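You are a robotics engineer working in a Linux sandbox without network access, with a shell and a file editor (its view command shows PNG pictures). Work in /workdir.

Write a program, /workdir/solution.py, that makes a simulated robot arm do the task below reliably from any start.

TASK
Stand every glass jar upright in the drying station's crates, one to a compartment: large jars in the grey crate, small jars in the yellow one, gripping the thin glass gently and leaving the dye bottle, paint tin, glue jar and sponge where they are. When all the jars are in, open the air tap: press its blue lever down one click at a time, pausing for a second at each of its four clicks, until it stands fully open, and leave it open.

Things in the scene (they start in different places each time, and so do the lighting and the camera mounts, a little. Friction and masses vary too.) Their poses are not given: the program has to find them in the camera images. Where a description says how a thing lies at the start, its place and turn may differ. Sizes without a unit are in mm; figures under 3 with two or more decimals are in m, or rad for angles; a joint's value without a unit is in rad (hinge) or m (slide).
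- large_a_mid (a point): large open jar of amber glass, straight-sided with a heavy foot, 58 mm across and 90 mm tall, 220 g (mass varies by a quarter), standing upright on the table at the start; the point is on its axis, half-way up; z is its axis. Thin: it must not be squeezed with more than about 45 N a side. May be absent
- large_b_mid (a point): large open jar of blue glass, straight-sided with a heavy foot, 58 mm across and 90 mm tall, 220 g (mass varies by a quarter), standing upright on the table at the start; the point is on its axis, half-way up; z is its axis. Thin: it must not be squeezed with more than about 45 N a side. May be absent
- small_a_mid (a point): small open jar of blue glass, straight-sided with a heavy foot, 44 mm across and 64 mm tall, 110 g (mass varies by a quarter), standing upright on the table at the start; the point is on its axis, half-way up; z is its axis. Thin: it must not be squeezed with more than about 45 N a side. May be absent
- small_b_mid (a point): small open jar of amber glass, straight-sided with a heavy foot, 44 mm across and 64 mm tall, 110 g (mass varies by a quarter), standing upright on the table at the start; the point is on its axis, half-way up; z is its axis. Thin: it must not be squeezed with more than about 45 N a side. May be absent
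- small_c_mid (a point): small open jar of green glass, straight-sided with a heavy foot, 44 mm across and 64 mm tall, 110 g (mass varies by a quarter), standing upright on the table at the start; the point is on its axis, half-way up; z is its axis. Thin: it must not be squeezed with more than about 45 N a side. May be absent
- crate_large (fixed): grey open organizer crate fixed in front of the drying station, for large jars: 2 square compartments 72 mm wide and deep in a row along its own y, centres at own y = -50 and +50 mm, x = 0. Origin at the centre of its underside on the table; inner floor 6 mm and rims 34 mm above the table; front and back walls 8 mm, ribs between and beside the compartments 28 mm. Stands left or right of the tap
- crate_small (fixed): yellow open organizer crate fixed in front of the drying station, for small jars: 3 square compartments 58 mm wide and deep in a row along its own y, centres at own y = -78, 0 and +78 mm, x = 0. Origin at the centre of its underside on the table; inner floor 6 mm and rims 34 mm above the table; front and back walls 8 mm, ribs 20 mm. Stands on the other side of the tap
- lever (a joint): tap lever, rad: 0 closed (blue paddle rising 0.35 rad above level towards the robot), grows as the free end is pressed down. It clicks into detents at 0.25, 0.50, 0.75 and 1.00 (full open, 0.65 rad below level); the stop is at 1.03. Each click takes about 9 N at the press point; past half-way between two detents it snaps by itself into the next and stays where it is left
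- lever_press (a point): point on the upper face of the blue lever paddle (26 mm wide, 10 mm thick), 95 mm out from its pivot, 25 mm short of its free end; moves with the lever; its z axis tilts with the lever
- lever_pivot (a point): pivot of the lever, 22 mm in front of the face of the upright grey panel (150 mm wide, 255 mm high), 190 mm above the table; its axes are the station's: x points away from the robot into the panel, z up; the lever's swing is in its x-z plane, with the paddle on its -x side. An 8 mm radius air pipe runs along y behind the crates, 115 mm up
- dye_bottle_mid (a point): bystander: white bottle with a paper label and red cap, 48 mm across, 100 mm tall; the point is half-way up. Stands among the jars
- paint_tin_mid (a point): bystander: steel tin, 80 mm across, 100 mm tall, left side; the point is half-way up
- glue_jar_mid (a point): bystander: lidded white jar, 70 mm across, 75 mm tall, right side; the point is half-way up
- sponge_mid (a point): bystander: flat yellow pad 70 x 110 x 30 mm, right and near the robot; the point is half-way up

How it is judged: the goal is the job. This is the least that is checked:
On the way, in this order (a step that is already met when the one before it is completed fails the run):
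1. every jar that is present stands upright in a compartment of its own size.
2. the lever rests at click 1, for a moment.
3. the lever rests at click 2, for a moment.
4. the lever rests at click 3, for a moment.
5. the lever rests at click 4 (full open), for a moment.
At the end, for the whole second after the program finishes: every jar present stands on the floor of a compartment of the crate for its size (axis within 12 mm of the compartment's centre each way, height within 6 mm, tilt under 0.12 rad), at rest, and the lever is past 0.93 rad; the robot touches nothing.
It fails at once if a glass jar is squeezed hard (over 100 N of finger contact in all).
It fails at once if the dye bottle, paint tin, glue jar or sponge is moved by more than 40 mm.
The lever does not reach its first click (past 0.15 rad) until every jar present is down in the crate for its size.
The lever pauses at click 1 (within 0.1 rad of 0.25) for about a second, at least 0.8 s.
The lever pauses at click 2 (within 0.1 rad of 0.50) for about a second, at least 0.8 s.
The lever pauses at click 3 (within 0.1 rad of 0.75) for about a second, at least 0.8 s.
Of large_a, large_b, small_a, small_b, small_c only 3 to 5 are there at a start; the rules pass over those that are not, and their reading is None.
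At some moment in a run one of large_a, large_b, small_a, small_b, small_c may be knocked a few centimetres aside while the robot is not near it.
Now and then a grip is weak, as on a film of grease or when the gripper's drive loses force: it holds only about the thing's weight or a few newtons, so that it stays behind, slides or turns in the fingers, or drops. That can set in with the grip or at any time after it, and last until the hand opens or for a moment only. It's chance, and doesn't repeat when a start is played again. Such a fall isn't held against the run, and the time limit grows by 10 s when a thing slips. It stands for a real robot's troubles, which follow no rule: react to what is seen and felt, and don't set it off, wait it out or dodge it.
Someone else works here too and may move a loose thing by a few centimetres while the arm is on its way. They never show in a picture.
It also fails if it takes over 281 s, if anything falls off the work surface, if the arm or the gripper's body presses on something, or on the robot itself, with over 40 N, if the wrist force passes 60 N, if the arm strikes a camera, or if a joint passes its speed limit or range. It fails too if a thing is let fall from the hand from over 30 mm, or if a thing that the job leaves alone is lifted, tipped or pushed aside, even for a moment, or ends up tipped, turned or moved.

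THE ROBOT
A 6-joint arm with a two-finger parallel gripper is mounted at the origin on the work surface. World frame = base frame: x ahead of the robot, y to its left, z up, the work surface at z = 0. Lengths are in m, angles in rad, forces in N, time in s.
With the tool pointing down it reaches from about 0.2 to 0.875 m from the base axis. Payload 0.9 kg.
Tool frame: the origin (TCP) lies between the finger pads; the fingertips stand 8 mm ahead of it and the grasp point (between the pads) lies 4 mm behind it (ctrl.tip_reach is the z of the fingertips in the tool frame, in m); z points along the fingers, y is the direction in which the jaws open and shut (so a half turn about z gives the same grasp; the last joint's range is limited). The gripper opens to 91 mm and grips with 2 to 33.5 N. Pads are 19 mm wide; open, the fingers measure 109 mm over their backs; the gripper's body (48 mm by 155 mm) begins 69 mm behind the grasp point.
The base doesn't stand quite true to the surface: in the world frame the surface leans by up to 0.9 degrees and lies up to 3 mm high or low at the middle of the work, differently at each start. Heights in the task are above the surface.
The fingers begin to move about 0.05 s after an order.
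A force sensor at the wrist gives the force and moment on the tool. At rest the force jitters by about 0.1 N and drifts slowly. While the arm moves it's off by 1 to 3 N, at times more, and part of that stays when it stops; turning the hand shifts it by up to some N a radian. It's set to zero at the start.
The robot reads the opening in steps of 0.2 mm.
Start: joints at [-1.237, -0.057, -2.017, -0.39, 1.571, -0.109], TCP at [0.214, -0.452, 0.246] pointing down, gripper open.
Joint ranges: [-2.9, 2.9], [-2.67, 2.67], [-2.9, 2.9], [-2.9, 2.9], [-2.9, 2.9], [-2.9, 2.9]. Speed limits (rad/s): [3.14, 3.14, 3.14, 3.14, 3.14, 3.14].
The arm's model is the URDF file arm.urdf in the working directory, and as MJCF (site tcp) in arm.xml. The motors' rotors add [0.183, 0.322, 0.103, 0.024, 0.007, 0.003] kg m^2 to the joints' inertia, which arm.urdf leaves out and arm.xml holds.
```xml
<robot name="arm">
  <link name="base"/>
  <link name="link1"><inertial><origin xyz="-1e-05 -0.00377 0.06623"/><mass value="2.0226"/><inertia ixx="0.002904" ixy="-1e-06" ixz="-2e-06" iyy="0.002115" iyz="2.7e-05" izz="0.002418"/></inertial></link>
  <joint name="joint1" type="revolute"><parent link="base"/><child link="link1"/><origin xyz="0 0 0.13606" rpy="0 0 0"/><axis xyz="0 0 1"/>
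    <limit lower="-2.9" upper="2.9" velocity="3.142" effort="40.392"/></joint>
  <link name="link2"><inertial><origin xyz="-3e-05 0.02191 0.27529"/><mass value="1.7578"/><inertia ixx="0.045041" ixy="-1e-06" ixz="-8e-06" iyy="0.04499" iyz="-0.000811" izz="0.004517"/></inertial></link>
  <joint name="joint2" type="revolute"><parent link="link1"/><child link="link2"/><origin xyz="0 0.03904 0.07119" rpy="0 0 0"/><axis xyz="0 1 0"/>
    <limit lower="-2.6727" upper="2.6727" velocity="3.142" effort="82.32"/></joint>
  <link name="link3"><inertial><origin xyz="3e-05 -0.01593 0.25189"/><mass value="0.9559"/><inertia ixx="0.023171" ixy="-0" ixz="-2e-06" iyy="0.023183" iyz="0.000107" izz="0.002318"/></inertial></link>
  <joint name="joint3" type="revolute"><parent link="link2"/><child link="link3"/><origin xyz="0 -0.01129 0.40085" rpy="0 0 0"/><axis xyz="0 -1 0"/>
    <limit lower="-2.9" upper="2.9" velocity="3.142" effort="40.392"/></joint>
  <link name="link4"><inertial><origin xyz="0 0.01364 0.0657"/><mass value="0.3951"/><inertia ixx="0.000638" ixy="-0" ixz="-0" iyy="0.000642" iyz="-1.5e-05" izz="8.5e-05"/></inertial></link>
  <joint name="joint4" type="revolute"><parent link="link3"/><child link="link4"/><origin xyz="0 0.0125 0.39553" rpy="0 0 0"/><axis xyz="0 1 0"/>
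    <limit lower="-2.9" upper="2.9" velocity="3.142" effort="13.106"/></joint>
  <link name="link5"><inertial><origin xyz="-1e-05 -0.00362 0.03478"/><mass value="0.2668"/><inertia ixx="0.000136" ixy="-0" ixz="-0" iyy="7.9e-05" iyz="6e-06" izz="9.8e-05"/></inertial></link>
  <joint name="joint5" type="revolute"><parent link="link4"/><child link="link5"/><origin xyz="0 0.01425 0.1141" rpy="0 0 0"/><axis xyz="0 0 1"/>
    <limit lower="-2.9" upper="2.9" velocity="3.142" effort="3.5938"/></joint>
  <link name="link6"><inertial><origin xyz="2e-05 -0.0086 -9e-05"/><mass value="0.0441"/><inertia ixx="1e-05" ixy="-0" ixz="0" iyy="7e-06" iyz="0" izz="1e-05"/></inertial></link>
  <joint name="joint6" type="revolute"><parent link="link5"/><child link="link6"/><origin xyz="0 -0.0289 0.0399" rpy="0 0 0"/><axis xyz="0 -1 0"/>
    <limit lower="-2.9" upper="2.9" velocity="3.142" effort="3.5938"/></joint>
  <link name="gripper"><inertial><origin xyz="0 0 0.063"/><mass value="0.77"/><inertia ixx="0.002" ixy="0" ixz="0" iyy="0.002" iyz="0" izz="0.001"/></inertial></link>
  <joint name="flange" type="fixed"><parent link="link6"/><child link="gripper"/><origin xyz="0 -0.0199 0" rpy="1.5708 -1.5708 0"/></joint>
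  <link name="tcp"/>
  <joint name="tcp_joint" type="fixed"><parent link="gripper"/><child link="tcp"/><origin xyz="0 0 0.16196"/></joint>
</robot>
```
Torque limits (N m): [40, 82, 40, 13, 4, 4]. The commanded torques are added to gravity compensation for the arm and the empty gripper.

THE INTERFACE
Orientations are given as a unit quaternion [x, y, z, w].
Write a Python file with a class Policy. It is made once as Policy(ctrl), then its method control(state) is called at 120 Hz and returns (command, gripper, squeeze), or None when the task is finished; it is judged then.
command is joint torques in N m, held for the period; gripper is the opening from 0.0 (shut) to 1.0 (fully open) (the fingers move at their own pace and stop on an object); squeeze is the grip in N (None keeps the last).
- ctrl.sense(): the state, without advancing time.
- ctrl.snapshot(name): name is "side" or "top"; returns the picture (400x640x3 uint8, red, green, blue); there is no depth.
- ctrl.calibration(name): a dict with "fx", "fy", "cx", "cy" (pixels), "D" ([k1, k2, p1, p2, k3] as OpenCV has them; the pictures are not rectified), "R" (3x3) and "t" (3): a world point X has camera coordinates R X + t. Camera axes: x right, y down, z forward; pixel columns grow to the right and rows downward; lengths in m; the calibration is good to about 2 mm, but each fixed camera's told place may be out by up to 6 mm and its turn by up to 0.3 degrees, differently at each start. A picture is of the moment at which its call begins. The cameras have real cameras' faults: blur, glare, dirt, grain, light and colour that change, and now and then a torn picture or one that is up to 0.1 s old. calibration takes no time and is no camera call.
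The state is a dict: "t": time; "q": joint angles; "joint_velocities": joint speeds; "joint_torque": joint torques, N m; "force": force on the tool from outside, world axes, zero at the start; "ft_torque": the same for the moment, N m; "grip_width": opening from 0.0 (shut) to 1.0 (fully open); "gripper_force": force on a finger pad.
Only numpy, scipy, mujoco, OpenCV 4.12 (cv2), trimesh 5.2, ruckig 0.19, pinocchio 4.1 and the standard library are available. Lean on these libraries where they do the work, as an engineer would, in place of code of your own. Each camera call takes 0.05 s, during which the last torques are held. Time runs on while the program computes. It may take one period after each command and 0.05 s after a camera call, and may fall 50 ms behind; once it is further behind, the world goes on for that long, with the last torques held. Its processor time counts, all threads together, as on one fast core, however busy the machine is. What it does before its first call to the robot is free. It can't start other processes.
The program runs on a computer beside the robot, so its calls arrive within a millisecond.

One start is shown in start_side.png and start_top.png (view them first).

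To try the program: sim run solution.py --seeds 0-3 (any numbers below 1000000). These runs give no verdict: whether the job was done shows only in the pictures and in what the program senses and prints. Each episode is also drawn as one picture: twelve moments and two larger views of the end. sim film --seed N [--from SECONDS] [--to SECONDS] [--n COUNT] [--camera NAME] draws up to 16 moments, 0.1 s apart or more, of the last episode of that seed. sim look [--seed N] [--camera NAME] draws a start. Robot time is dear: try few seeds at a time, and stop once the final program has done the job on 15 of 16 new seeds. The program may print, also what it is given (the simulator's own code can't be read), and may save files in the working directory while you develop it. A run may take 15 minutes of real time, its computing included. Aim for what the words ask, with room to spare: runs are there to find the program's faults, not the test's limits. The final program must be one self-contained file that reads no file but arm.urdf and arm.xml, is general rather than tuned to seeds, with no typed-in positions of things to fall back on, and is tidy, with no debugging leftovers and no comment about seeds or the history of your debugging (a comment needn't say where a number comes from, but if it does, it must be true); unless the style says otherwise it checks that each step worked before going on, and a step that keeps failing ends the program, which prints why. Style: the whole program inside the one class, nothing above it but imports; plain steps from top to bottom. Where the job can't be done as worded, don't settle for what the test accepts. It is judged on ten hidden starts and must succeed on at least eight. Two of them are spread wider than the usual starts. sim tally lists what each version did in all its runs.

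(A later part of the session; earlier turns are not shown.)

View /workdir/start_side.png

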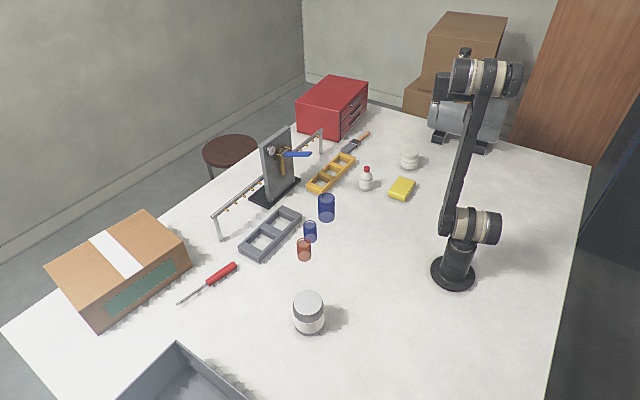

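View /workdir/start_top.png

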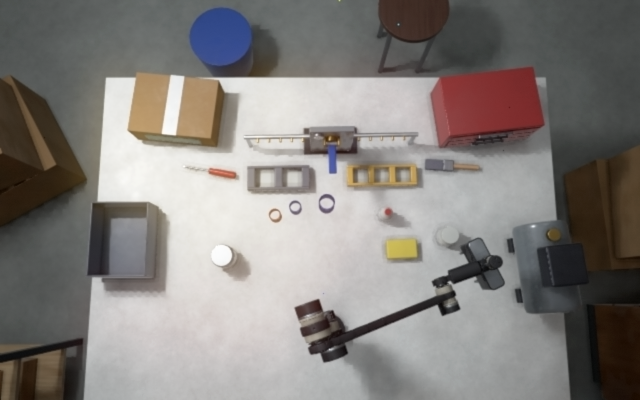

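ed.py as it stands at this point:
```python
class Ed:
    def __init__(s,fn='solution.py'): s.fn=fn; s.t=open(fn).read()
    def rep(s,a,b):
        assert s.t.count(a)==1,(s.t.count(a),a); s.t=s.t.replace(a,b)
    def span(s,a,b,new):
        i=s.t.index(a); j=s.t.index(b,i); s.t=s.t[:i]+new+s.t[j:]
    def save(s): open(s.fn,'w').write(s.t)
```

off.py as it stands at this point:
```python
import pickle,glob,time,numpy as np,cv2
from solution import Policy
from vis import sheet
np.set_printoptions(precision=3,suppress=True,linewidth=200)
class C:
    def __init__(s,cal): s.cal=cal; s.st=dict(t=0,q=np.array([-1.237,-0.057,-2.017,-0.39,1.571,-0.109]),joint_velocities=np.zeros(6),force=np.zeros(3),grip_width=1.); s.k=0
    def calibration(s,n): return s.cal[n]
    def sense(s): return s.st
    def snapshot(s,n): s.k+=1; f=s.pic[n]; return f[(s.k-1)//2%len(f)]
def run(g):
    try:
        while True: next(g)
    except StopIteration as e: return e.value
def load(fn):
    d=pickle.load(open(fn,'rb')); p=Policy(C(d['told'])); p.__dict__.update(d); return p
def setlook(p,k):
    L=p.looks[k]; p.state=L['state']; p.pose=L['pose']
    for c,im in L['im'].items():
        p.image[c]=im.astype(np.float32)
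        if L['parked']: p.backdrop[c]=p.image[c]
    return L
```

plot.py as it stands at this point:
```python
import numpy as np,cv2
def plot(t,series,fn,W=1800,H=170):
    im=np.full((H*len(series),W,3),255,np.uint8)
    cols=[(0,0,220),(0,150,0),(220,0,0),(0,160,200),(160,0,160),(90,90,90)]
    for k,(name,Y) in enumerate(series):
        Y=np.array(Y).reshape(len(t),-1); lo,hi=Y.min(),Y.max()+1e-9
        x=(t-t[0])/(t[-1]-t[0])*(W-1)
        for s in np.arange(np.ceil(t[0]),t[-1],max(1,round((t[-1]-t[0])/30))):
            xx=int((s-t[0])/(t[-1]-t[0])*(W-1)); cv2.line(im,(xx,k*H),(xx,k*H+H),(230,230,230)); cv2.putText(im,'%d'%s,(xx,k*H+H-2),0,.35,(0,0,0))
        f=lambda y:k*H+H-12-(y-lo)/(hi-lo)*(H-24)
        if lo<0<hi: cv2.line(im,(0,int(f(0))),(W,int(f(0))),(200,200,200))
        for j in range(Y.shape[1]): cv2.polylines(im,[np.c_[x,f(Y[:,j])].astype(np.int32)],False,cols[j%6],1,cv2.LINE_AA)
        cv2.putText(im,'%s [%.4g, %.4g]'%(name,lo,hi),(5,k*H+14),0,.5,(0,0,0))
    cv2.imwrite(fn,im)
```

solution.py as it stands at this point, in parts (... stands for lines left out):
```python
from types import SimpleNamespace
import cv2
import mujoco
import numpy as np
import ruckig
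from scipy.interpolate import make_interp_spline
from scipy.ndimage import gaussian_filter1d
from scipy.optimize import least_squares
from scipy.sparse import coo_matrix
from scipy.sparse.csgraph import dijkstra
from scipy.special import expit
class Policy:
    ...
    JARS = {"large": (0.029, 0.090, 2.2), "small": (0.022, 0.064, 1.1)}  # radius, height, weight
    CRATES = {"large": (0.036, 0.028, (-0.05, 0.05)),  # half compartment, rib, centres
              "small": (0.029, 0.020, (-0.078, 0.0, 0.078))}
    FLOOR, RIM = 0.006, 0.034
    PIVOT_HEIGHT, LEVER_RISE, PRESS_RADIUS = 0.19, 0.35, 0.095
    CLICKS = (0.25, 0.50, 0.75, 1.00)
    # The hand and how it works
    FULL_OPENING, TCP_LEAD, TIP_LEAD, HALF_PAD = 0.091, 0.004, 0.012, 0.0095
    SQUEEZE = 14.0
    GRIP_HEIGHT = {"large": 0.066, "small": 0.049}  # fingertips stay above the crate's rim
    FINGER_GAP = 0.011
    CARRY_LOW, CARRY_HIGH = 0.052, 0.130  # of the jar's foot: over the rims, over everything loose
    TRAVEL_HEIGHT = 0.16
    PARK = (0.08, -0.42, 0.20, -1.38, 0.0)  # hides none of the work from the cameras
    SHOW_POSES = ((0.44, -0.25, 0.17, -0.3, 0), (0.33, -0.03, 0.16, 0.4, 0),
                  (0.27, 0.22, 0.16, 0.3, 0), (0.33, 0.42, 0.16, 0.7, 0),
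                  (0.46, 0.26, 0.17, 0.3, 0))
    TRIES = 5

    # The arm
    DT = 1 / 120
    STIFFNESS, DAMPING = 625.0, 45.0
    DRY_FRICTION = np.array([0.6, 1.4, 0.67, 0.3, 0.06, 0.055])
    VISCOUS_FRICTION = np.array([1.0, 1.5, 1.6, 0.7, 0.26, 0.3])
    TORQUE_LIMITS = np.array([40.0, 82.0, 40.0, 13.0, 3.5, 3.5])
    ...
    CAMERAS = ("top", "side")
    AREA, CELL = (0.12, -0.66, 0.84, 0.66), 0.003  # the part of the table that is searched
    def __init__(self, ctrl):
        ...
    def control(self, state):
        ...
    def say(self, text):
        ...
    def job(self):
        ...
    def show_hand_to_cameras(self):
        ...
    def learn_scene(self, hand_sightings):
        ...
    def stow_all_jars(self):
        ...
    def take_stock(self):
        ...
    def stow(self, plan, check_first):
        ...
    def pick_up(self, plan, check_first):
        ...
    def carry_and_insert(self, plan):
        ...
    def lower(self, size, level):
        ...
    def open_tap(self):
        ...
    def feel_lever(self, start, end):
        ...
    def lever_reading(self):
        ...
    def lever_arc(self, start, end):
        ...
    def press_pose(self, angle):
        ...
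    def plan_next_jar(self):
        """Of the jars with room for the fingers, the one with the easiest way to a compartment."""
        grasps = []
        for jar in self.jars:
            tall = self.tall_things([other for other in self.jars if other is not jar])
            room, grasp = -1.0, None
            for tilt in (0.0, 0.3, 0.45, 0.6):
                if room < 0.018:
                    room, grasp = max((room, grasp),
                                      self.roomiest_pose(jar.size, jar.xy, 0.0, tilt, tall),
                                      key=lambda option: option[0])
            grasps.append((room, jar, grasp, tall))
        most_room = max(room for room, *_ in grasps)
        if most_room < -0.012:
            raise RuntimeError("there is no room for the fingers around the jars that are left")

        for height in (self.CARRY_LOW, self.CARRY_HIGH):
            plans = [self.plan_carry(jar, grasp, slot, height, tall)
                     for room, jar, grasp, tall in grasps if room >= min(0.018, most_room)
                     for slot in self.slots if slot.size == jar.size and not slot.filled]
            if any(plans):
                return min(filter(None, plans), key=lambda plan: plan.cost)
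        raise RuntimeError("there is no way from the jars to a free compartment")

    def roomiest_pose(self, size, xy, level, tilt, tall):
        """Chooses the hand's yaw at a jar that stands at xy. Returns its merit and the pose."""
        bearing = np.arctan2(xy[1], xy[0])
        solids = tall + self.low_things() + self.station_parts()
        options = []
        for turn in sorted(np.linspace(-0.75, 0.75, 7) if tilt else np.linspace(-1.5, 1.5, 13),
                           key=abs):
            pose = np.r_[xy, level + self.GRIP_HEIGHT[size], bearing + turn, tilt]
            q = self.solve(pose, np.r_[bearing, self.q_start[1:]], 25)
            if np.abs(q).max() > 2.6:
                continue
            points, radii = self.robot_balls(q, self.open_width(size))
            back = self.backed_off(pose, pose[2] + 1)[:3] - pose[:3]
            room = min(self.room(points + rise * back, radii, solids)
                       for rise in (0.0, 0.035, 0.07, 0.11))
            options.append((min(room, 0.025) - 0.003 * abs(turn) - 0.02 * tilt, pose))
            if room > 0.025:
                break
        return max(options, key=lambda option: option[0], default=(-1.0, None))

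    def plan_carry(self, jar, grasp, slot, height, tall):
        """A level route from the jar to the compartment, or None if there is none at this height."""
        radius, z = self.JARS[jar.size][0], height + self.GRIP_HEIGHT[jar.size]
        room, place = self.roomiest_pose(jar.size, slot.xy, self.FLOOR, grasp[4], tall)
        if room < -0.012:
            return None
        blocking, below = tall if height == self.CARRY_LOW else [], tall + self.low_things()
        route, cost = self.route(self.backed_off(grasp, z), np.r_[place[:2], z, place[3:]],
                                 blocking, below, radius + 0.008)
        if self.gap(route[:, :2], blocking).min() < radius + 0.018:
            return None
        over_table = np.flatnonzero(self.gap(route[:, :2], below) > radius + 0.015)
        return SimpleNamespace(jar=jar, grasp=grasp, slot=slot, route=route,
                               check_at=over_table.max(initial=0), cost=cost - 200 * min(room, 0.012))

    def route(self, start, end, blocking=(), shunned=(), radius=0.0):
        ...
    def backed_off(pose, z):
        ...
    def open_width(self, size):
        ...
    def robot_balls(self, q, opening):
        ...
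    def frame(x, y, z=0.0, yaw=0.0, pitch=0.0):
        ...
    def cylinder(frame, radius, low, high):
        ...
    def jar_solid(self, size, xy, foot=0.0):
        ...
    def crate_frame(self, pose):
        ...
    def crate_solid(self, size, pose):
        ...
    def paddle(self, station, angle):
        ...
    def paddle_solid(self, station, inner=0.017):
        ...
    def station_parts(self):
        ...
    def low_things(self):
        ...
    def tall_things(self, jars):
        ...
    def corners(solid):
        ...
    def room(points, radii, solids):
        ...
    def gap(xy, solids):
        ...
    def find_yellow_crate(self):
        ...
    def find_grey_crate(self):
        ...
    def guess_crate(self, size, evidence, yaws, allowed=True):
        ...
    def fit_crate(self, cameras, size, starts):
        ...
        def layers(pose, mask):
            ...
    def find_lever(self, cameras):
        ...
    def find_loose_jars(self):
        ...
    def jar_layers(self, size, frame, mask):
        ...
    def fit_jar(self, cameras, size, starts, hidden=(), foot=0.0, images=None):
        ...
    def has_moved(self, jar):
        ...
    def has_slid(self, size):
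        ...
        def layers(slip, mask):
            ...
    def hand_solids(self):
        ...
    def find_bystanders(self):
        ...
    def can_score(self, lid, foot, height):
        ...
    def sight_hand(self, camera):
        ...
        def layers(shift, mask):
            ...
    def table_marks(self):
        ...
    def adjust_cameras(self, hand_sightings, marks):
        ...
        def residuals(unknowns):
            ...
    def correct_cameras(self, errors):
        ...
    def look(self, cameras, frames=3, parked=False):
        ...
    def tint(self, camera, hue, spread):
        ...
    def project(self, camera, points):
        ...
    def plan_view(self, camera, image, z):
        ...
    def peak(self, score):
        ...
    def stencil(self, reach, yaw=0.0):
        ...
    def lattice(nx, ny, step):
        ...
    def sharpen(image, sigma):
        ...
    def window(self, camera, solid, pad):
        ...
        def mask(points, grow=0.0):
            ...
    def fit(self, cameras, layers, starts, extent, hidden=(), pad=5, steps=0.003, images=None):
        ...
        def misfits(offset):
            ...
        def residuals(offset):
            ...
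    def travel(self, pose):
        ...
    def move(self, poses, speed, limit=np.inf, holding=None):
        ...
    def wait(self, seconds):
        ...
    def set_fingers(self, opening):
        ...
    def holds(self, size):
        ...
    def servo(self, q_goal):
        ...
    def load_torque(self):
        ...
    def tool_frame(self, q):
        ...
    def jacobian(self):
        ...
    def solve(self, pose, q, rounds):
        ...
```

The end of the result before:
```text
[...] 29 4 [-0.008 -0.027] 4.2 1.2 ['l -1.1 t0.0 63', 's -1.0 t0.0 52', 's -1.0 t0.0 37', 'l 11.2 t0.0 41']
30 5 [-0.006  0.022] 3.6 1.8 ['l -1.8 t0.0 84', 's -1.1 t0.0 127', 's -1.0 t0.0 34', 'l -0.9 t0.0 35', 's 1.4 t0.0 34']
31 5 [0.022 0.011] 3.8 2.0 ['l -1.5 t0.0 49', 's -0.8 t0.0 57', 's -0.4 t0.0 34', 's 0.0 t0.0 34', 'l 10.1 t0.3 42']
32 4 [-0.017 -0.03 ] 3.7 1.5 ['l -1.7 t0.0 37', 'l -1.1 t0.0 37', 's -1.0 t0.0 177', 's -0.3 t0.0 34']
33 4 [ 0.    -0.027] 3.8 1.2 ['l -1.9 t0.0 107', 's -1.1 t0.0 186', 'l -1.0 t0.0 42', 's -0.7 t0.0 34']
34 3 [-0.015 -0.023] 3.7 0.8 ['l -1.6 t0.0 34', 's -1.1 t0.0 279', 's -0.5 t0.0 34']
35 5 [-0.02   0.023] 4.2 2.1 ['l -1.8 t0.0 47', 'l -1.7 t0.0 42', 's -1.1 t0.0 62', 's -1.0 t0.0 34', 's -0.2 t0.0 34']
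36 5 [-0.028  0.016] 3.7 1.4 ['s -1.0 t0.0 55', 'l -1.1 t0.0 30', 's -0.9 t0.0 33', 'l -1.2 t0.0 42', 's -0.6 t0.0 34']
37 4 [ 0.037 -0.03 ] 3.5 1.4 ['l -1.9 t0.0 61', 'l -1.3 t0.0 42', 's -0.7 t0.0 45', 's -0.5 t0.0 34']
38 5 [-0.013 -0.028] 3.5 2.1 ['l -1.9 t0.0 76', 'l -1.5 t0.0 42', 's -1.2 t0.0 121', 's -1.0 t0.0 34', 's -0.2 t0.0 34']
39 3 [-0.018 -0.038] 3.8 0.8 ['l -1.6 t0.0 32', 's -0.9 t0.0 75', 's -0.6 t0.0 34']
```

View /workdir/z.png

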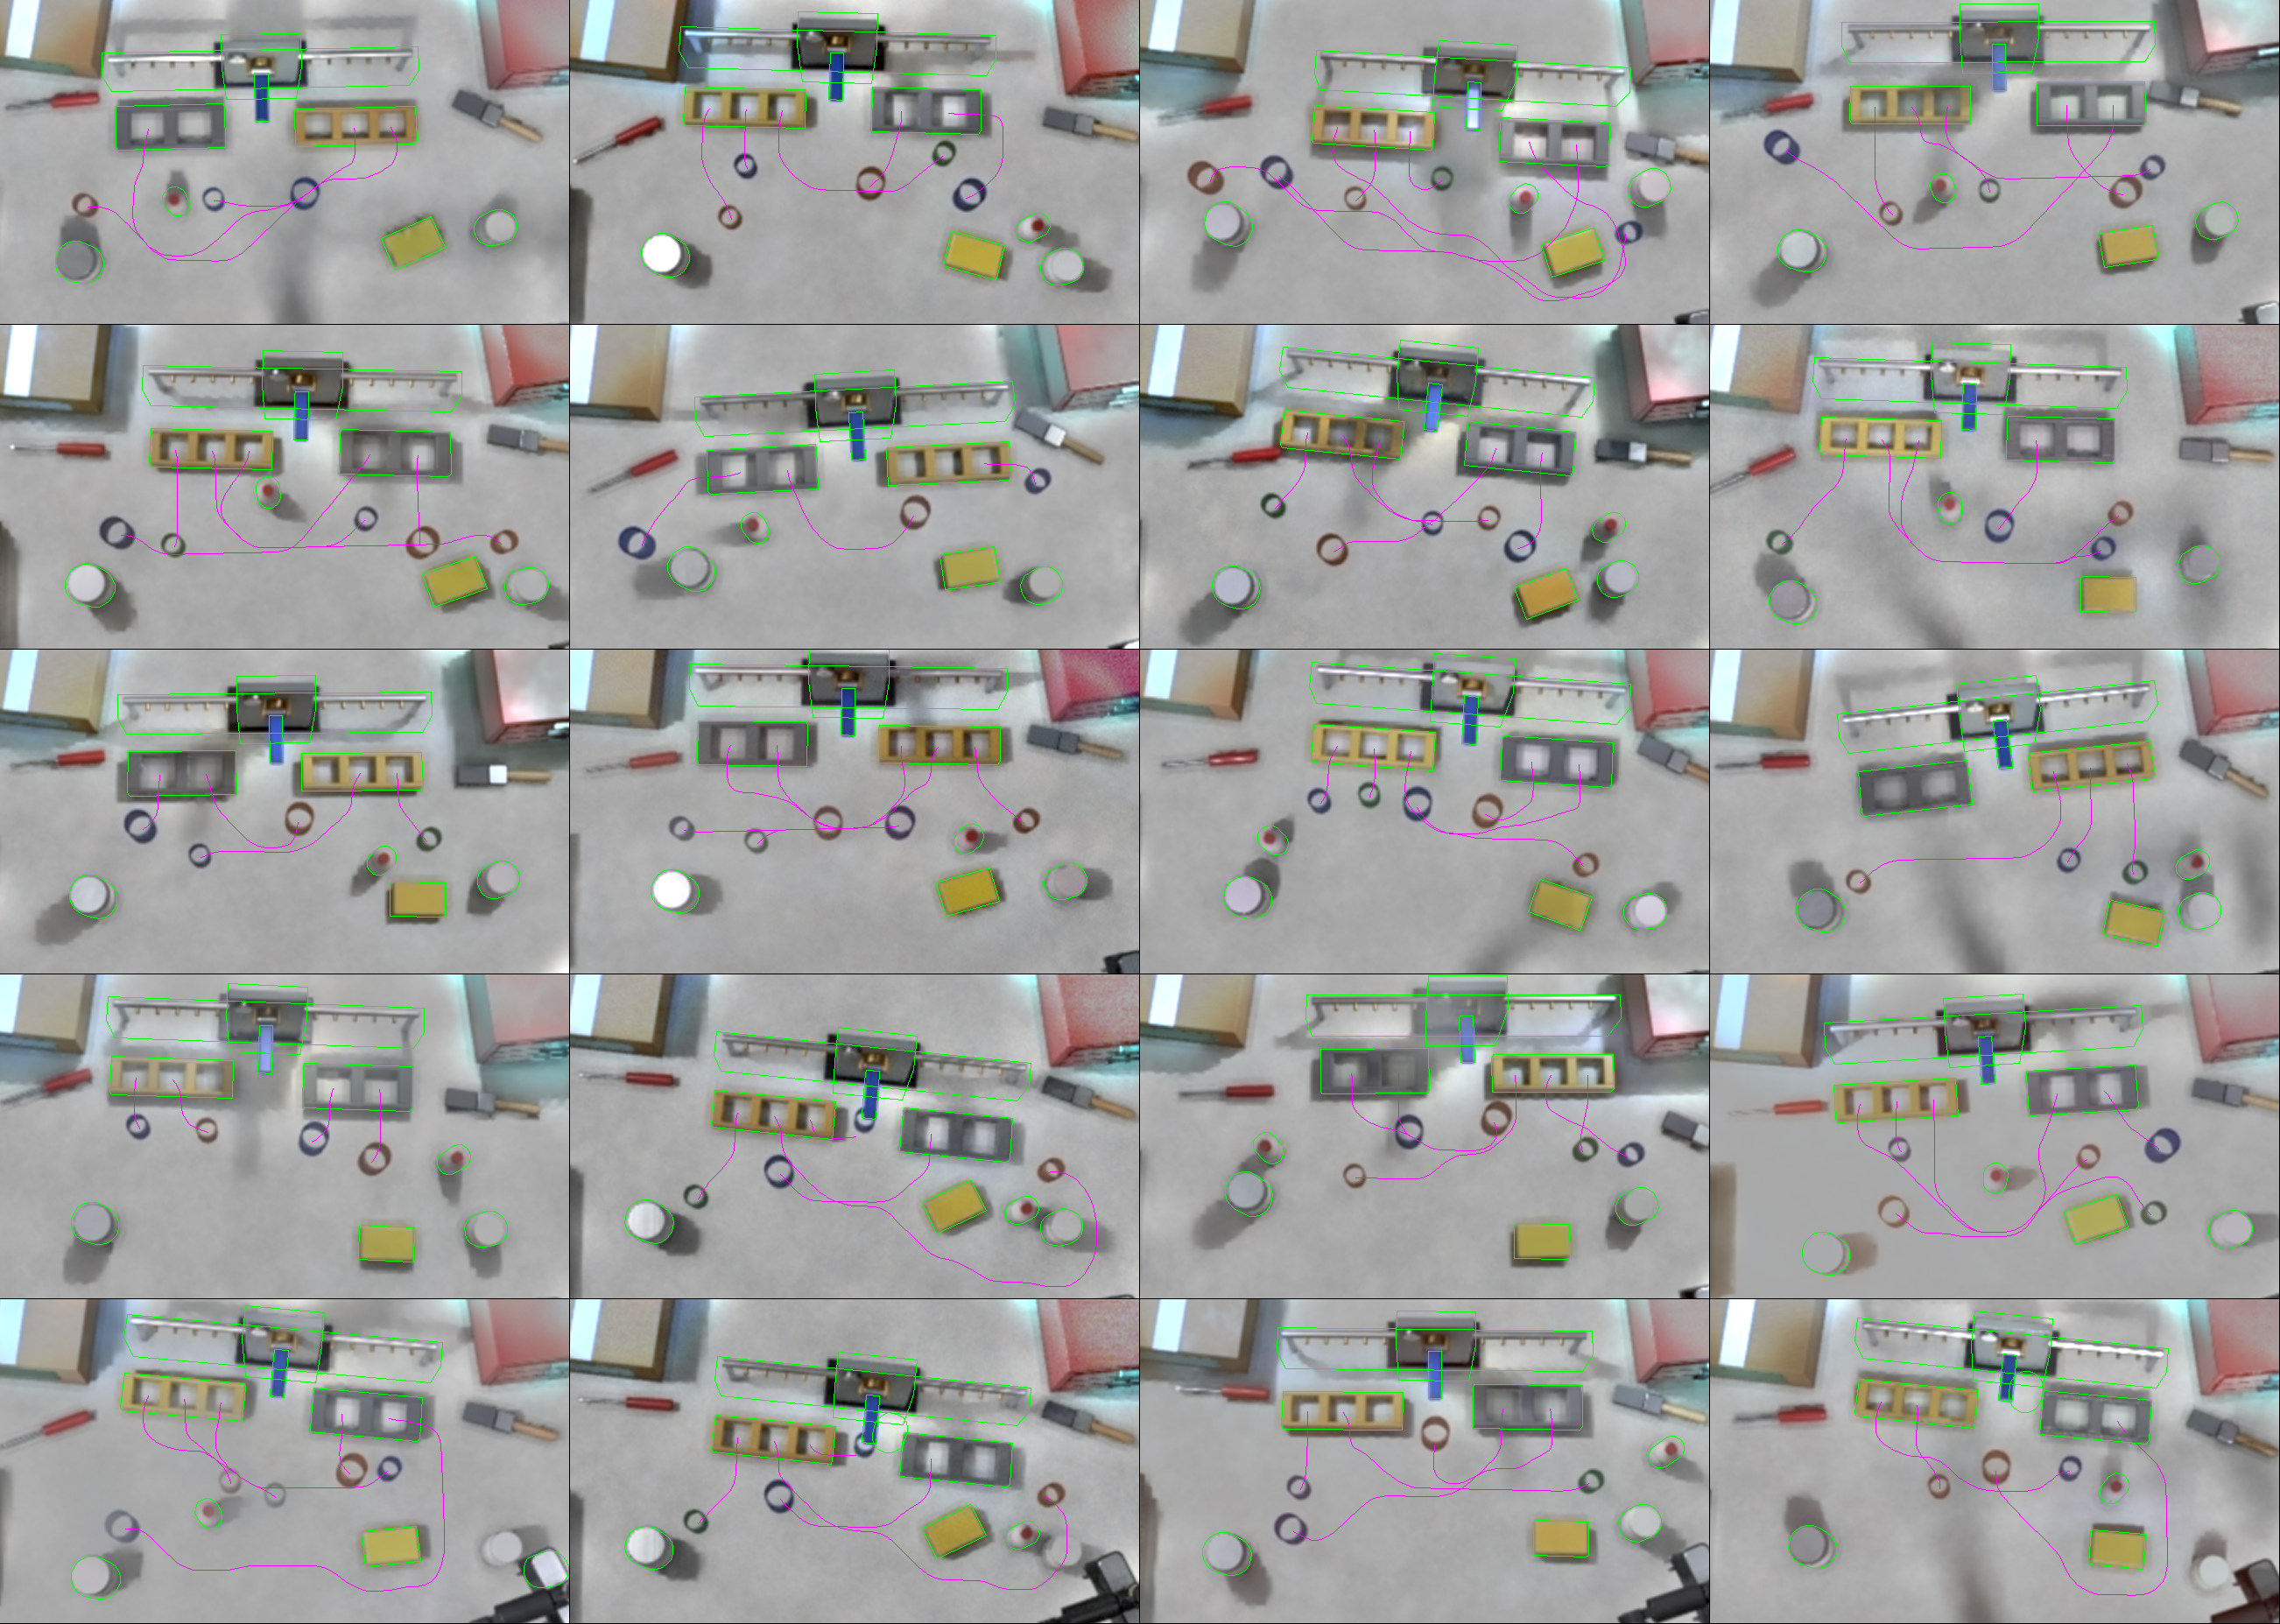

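```bash
cd /workdir; python - <<'E'
from ed import Ed
e=Ed()
e.rep("def roomiest_pose(self, size, xy, level, tilt, tall):","def roomiest_pose(self, size, xy, level, tilt, solids):")
e.rep("        solids = tall + self.low_things() + self.station_parts()\n","")
e.rep("self.roomiest_pose(jar.size, jar.xy, 0.0, tilt, tall)","self.roomiest_pose(jar.size, jar.xy, 0.0, tilt, solids)")
e.rep("            room, grasp = -1.0, None\n","            solids = tall + self.low_things() + self.station_parts()\n            room, grasp = -1.0, None\n")
e.rep("self.FLOOR, grasp[4], tall)","self.FLOOR, grasp[4],\n                                         tall + self.station_parts())")
e.rep("PARK = (0.08, -0.42, 0.20, -1.38, 0.0)","PARK = (0.05, -0.42, 0.20, -1.42, 0.0)")
e.save()
E
cat > go.sh <<'E'
cat solution.py devtail.py > dev.py; sim run dev.py --seeds $1 2>&1 | tee -a runs.log
E
time sh go.sh 0,2,26,5
```

```text
seed 0: ran (109.26 s, 5.97 s of it while the program computed)
  peaks (forces smoothed over 0.04 s; joint_speed as a share of its limit): {'wrist_N': 32.11, 'joint_speed': 0.52}; upsets: ['large_b knocked at 49.5 s']
  printed:
      16.0 s  jars found: small, large, large, small, small
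      16.0 s     plan small cost -1.832 grasp [ 0.463  0.107  0.049 -0.022  0.   ] place [0.644 0.206 0.101 0.31  0.   ] n 13/23
      27.8 s     held: [0.0029 0.0108 0.6898]
      31.1 s     foot 10.3 F [-1.6 -0.5  3.3]
      36.2 s  small jar: stowed
      36.2 s     plan large cost -1.817 grasp [ 0.482 -0.142  0.066 -0.787  0.   ] place [ 0.609 -0.128  0.118 -0.207  0.   ] n 4/15
      44.4 s     held: [1.000e-04 3.220e-02 6.313e-01]
      48.4 s     foot 4.6 F [-1.2  0.3  3.7]
      52.8 s  large jar: stowed
      52.8 s     plan small cost -1.600 grasp [0.433 0.015 0.049 0.034 0.   ] place [ 0.637  0.129  0.101 -0.801  0.   ] n 18/27
      62.2 s     held: [ 0.0012 -0.0152  0.7031]
      65.6 s     foot 7.1 F [-1.1 -0.5  3.3]
      70.5 s  small jar: stowed
      70.5 s     plan small cost -1.355 grasp [ 0.487 -0.222  0.049 -0.427  0.   ] place [0.652 0.284 0.101 0.411 0.   ] n 57/67
      81.1 s     held: [1.000e-04 2.550e-02 7.812e-01]
      84.4 s     foot 7.8 F [-2.3 -0.3  2.9]
      89.7 s  small jar: stowed
      99.0 s  lever at click 1 (0.23 rad)
     101.5 s  lever at click 2 (0.47 rad)
     103.9 s  lever at click 3 (0.72 rad)
     106.3 s  lever at click 4 (0.96 rad)
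     108.0 s  done
    data/r_225529807.pkl
seed 2: ran (124.51 s, 7.12 s of it while the program computed)
  peaks (forces smoothed over 0.04 s; joint_speed as a share of its limit): {'wrist_N': 32.43, 'joint_speed': 0.58}; upsets: ['large_b was moved 19 mm at 6.7 s', 'small_c knocked at 56.2 s']
  printed:
      16.0 s  jars found: small, large, small, small
      16.0 s     plan small cost -1.865 grasp [0.373 0.322 0.049 1.462 0.   ] place [0.558 0.245 0.101 0.413 0.   ] n 12/22
      29.3 s  small jar: something has been moved
      29.3 s     plan small cost -1.865 grasp [0.373 0.322 0.049 1.462 0.   ] place [0.558 0.245 0.101 0.413 0.   ] n 12/22
      39.5 s     held: [-0.0014  0.0133  0.7206]
      43.4 s     foot 6.6 F [-0.8 -0.1  2.9]
      48.4 s  small jar: stowed
      48.4 s     plan large cost -1.545 grasp [0.443 0.142 0.066 0.31  0.   ] place [ 0.519 -0.169  0.118 -0.314  0.   ] n 33/44
      58.7 s     held: [-0.0007  0.0206  0.642 ]
      62.2 s     foot 6.5 F [-1.5  0.2  2.8]
      66.4 s  large jar: stowed
      66.4 s     plan small cost -0.392 grasp [ 0.442 -0.416  0.049 -0.755  0.   ] place [0.552 0.167 0.101 0.544 0.   ] n 100/110
      79.1 s     held: [-7.000e-04  4.000e-04  6.136e-01]
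      82.5 s     foot 6.2 F [-1.2 -0.4  2.6]
      87.5 s  small jar: stowed
      87.5 s     plan small cost 60.789 grasp [ 0.542 -0.025  0.049 -0.547  0.6  ] place [ 0.546  0.089  0.101 -0.088  0.6  ] n 1/14
      96.1 s     held: [-0.0014 -0.0016  0.8447]
     100.2 s     foot 6.1 F [-1.2  0.3  2.7]
     105.0 s  small jar: stowed
     114.3 s  lever at click 1 (0.24 rad)
     116.8 s  lever at click 2 (0.48 rad)
     119.2 s  lever at click 3 (0.73 rad)
     121.5 s  lever at click 4 (0.97 rad)
     123.2 s  done
    data/r_225538428.pkl
seed 26: ran (96.96 s, 5.48 s of it while the program computed)
  peaks (forces smoothed over 0.04 s; joint_speed as a share of its limit): {'wrist_N': 32.0, 'joint_speed': 0.52}; upsets: ['large_b knocked at 56.4 s']
  printed:
      16.0 s  jars found: large, small, small
      16.0 s     plan small cost -1.488 grasp [0.417 0.159 0.049 1.364 0.   ] place [ 0.581 -0.136  0.101 -0.23   0.   ] n 47/56
      30.5 s     held: [ 0.003  -0.0194  0.5964]
      34.0 s     foot 5.2 F [-0.9  0.9  2.8]
      38.5 s  small jar: stowed
      38.5 s     plan large cost -1.518 grasp [ 0.432 -0.03   0.066 -0.069  0.   ] place [0.573 0.205 0.118 0.093 0.   ] n 23/34
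      47.7 s     held: [-0.0022  0.0179  0.6163]
      51.3 s     foot 4.7 F [-0.6 -0.2  2. ]
      56.3 s  large jar: stowed
      56.3 s     plan small cost -1.128 grasp [0.399 0.425 0.049 0.817 0.   ] place [ 0.585 -0.214  0.101 -0.601  0.   ] n 72/83
      69.3 s     held: [ 0.0023 -0.0153  0.7153]
      72.7 s     foot 9.2 F [-0.9  0.9  2.8]
      77.0 s  small jar: stowed
      86.8 s  lever at click 1 (0.24 rad)
      89.3 s  lever at click 2 (0.48 rad)
      91.7 s  lever at click 3 (0.72 rad)
      94.0 s  lever at click 4 (0.96 rad)
      95.7 s  done
    data/r_225500027.pkl
seed 5: ran (89.39 s, 5.58 s of it while the program computed)
  peaks (forces smoothed over 0.04 s; joint_speed as a share of its limit): {'wrist_N': 32.38, 'joint_speed': 0.53}; upsets: ['small_c knocked at 67.6 s']
  printed:
      16.0 s  jars found: small, small, large
      16.0 s     plan small cost -1.912 grasp [ 0.393 -0.166  0.049 -0.398  0.   ] place [ 0.565 -0.192  0.101 -0.328  0.   ] n 11/20
      27.1 s     held: [ 1.000e-04 -3.200e-03  7.464e-01]
      30.4 s     foot 6.0 F [-1.5  0.3  3. ]
      34.8 s  small jar: stowed
      34.8 s     plan large cost -1.685 grasp [0.433 0.447 0.066 0.801 0.   ] place [0.586 0.231 0.118 0.376 0.   ] n 24/36
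      45.1 s     held: [-0.0033  0.0238  0.6364]
      48.7 s     foot 5.6 F [-1.6 -1.3  2.5]
      53.7 s  large jar: stowed
      53.7 s     plan small cost -1.607 grasp [ 0.353 -0.279  0.049 -0.42   0.   ] place [ 0.562 -0.27   0.101 -0.698  0.   ] n 14/24
      61.8 s     held: [ 7.000e-04 -1.670e-02  7.422e-01]
      65.3 s     foot 6.1 F [-1.3 -0.3  2.6]
      69.5 s  small jar: stowed
      79.1 s  lever at click 1 (0.24 rad)
      81.6 s  lever at click 2 (0.48 rad)
      84.0 s  lever at click 3 (0.73 rad)
      86.3 s  lever at click 4 (0.98 rad)
      88.0 s  done
    data/r_225489316.pkl
seed 0 drawn, picture: /workdir/pics/film_46_0.png
seed 2 drawn, picture: /workdir/pics/film_46_2.png
seed 5 drawn, picture: /workdir/pics/film_46_5.png
seed 26 drawn, picture: /workdir/pics/film_46_26.png
4 run

real	3m10.621s
user	0m0.036s
sys	0m0.011s
```

View /workdir/pics/film_46_0.png

```bash
cd /workdir; cat > a3.py <<'E'
import sys
from off import *
from plot import plot
p=load(sys.argv[1]); L=p.log; m=(L[:,0]>float(sys.argv[2]))&(L[:,0]<float(sys.argv[3])); L=L[m]
plot(L[:,0],[('z',L[:,3]),('xy',L[:,1:3]-L[0,1:3]),('e',L[:,6:12]),('F',L[:,12:15]),('w',L[:,15]),('gf',L[:,16])],'p.png')
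E
cat > a4.py <<'E'
import sys
from off import *
ims=[]
for fn in sys.argv[1:]:
    p=load(fn)
    for L in [L for L in p.looks if L['parked']][2:]:
        f=lambda a:(a.astype(np.float32)*170).clip(0,255).astype(np.uint8)
        im=np.hstack([f(L['im']['top'])[110:300,170:480],f(L['im']['side'])[130:320,190:440]]); im=cv2.resize(im,None,fx=2,fy=2,interpolation=cv2.INTER_CUBIC)
        cv2.putText(im,'%s %.0f'%(fn[-8:-4],L['t']),(5,20),0,.7,(255,0,0),2); ims.append(im)
sheet(ims[-12:],'z.png',2,1)
E
python a3.py data/r_225529807.pkl 92 110; python a4.py data/r_225529807.pkl data/r_225500027.pkl data/r_225538428.pkl
```

View /workdir/p.png

View /workdir/z.png

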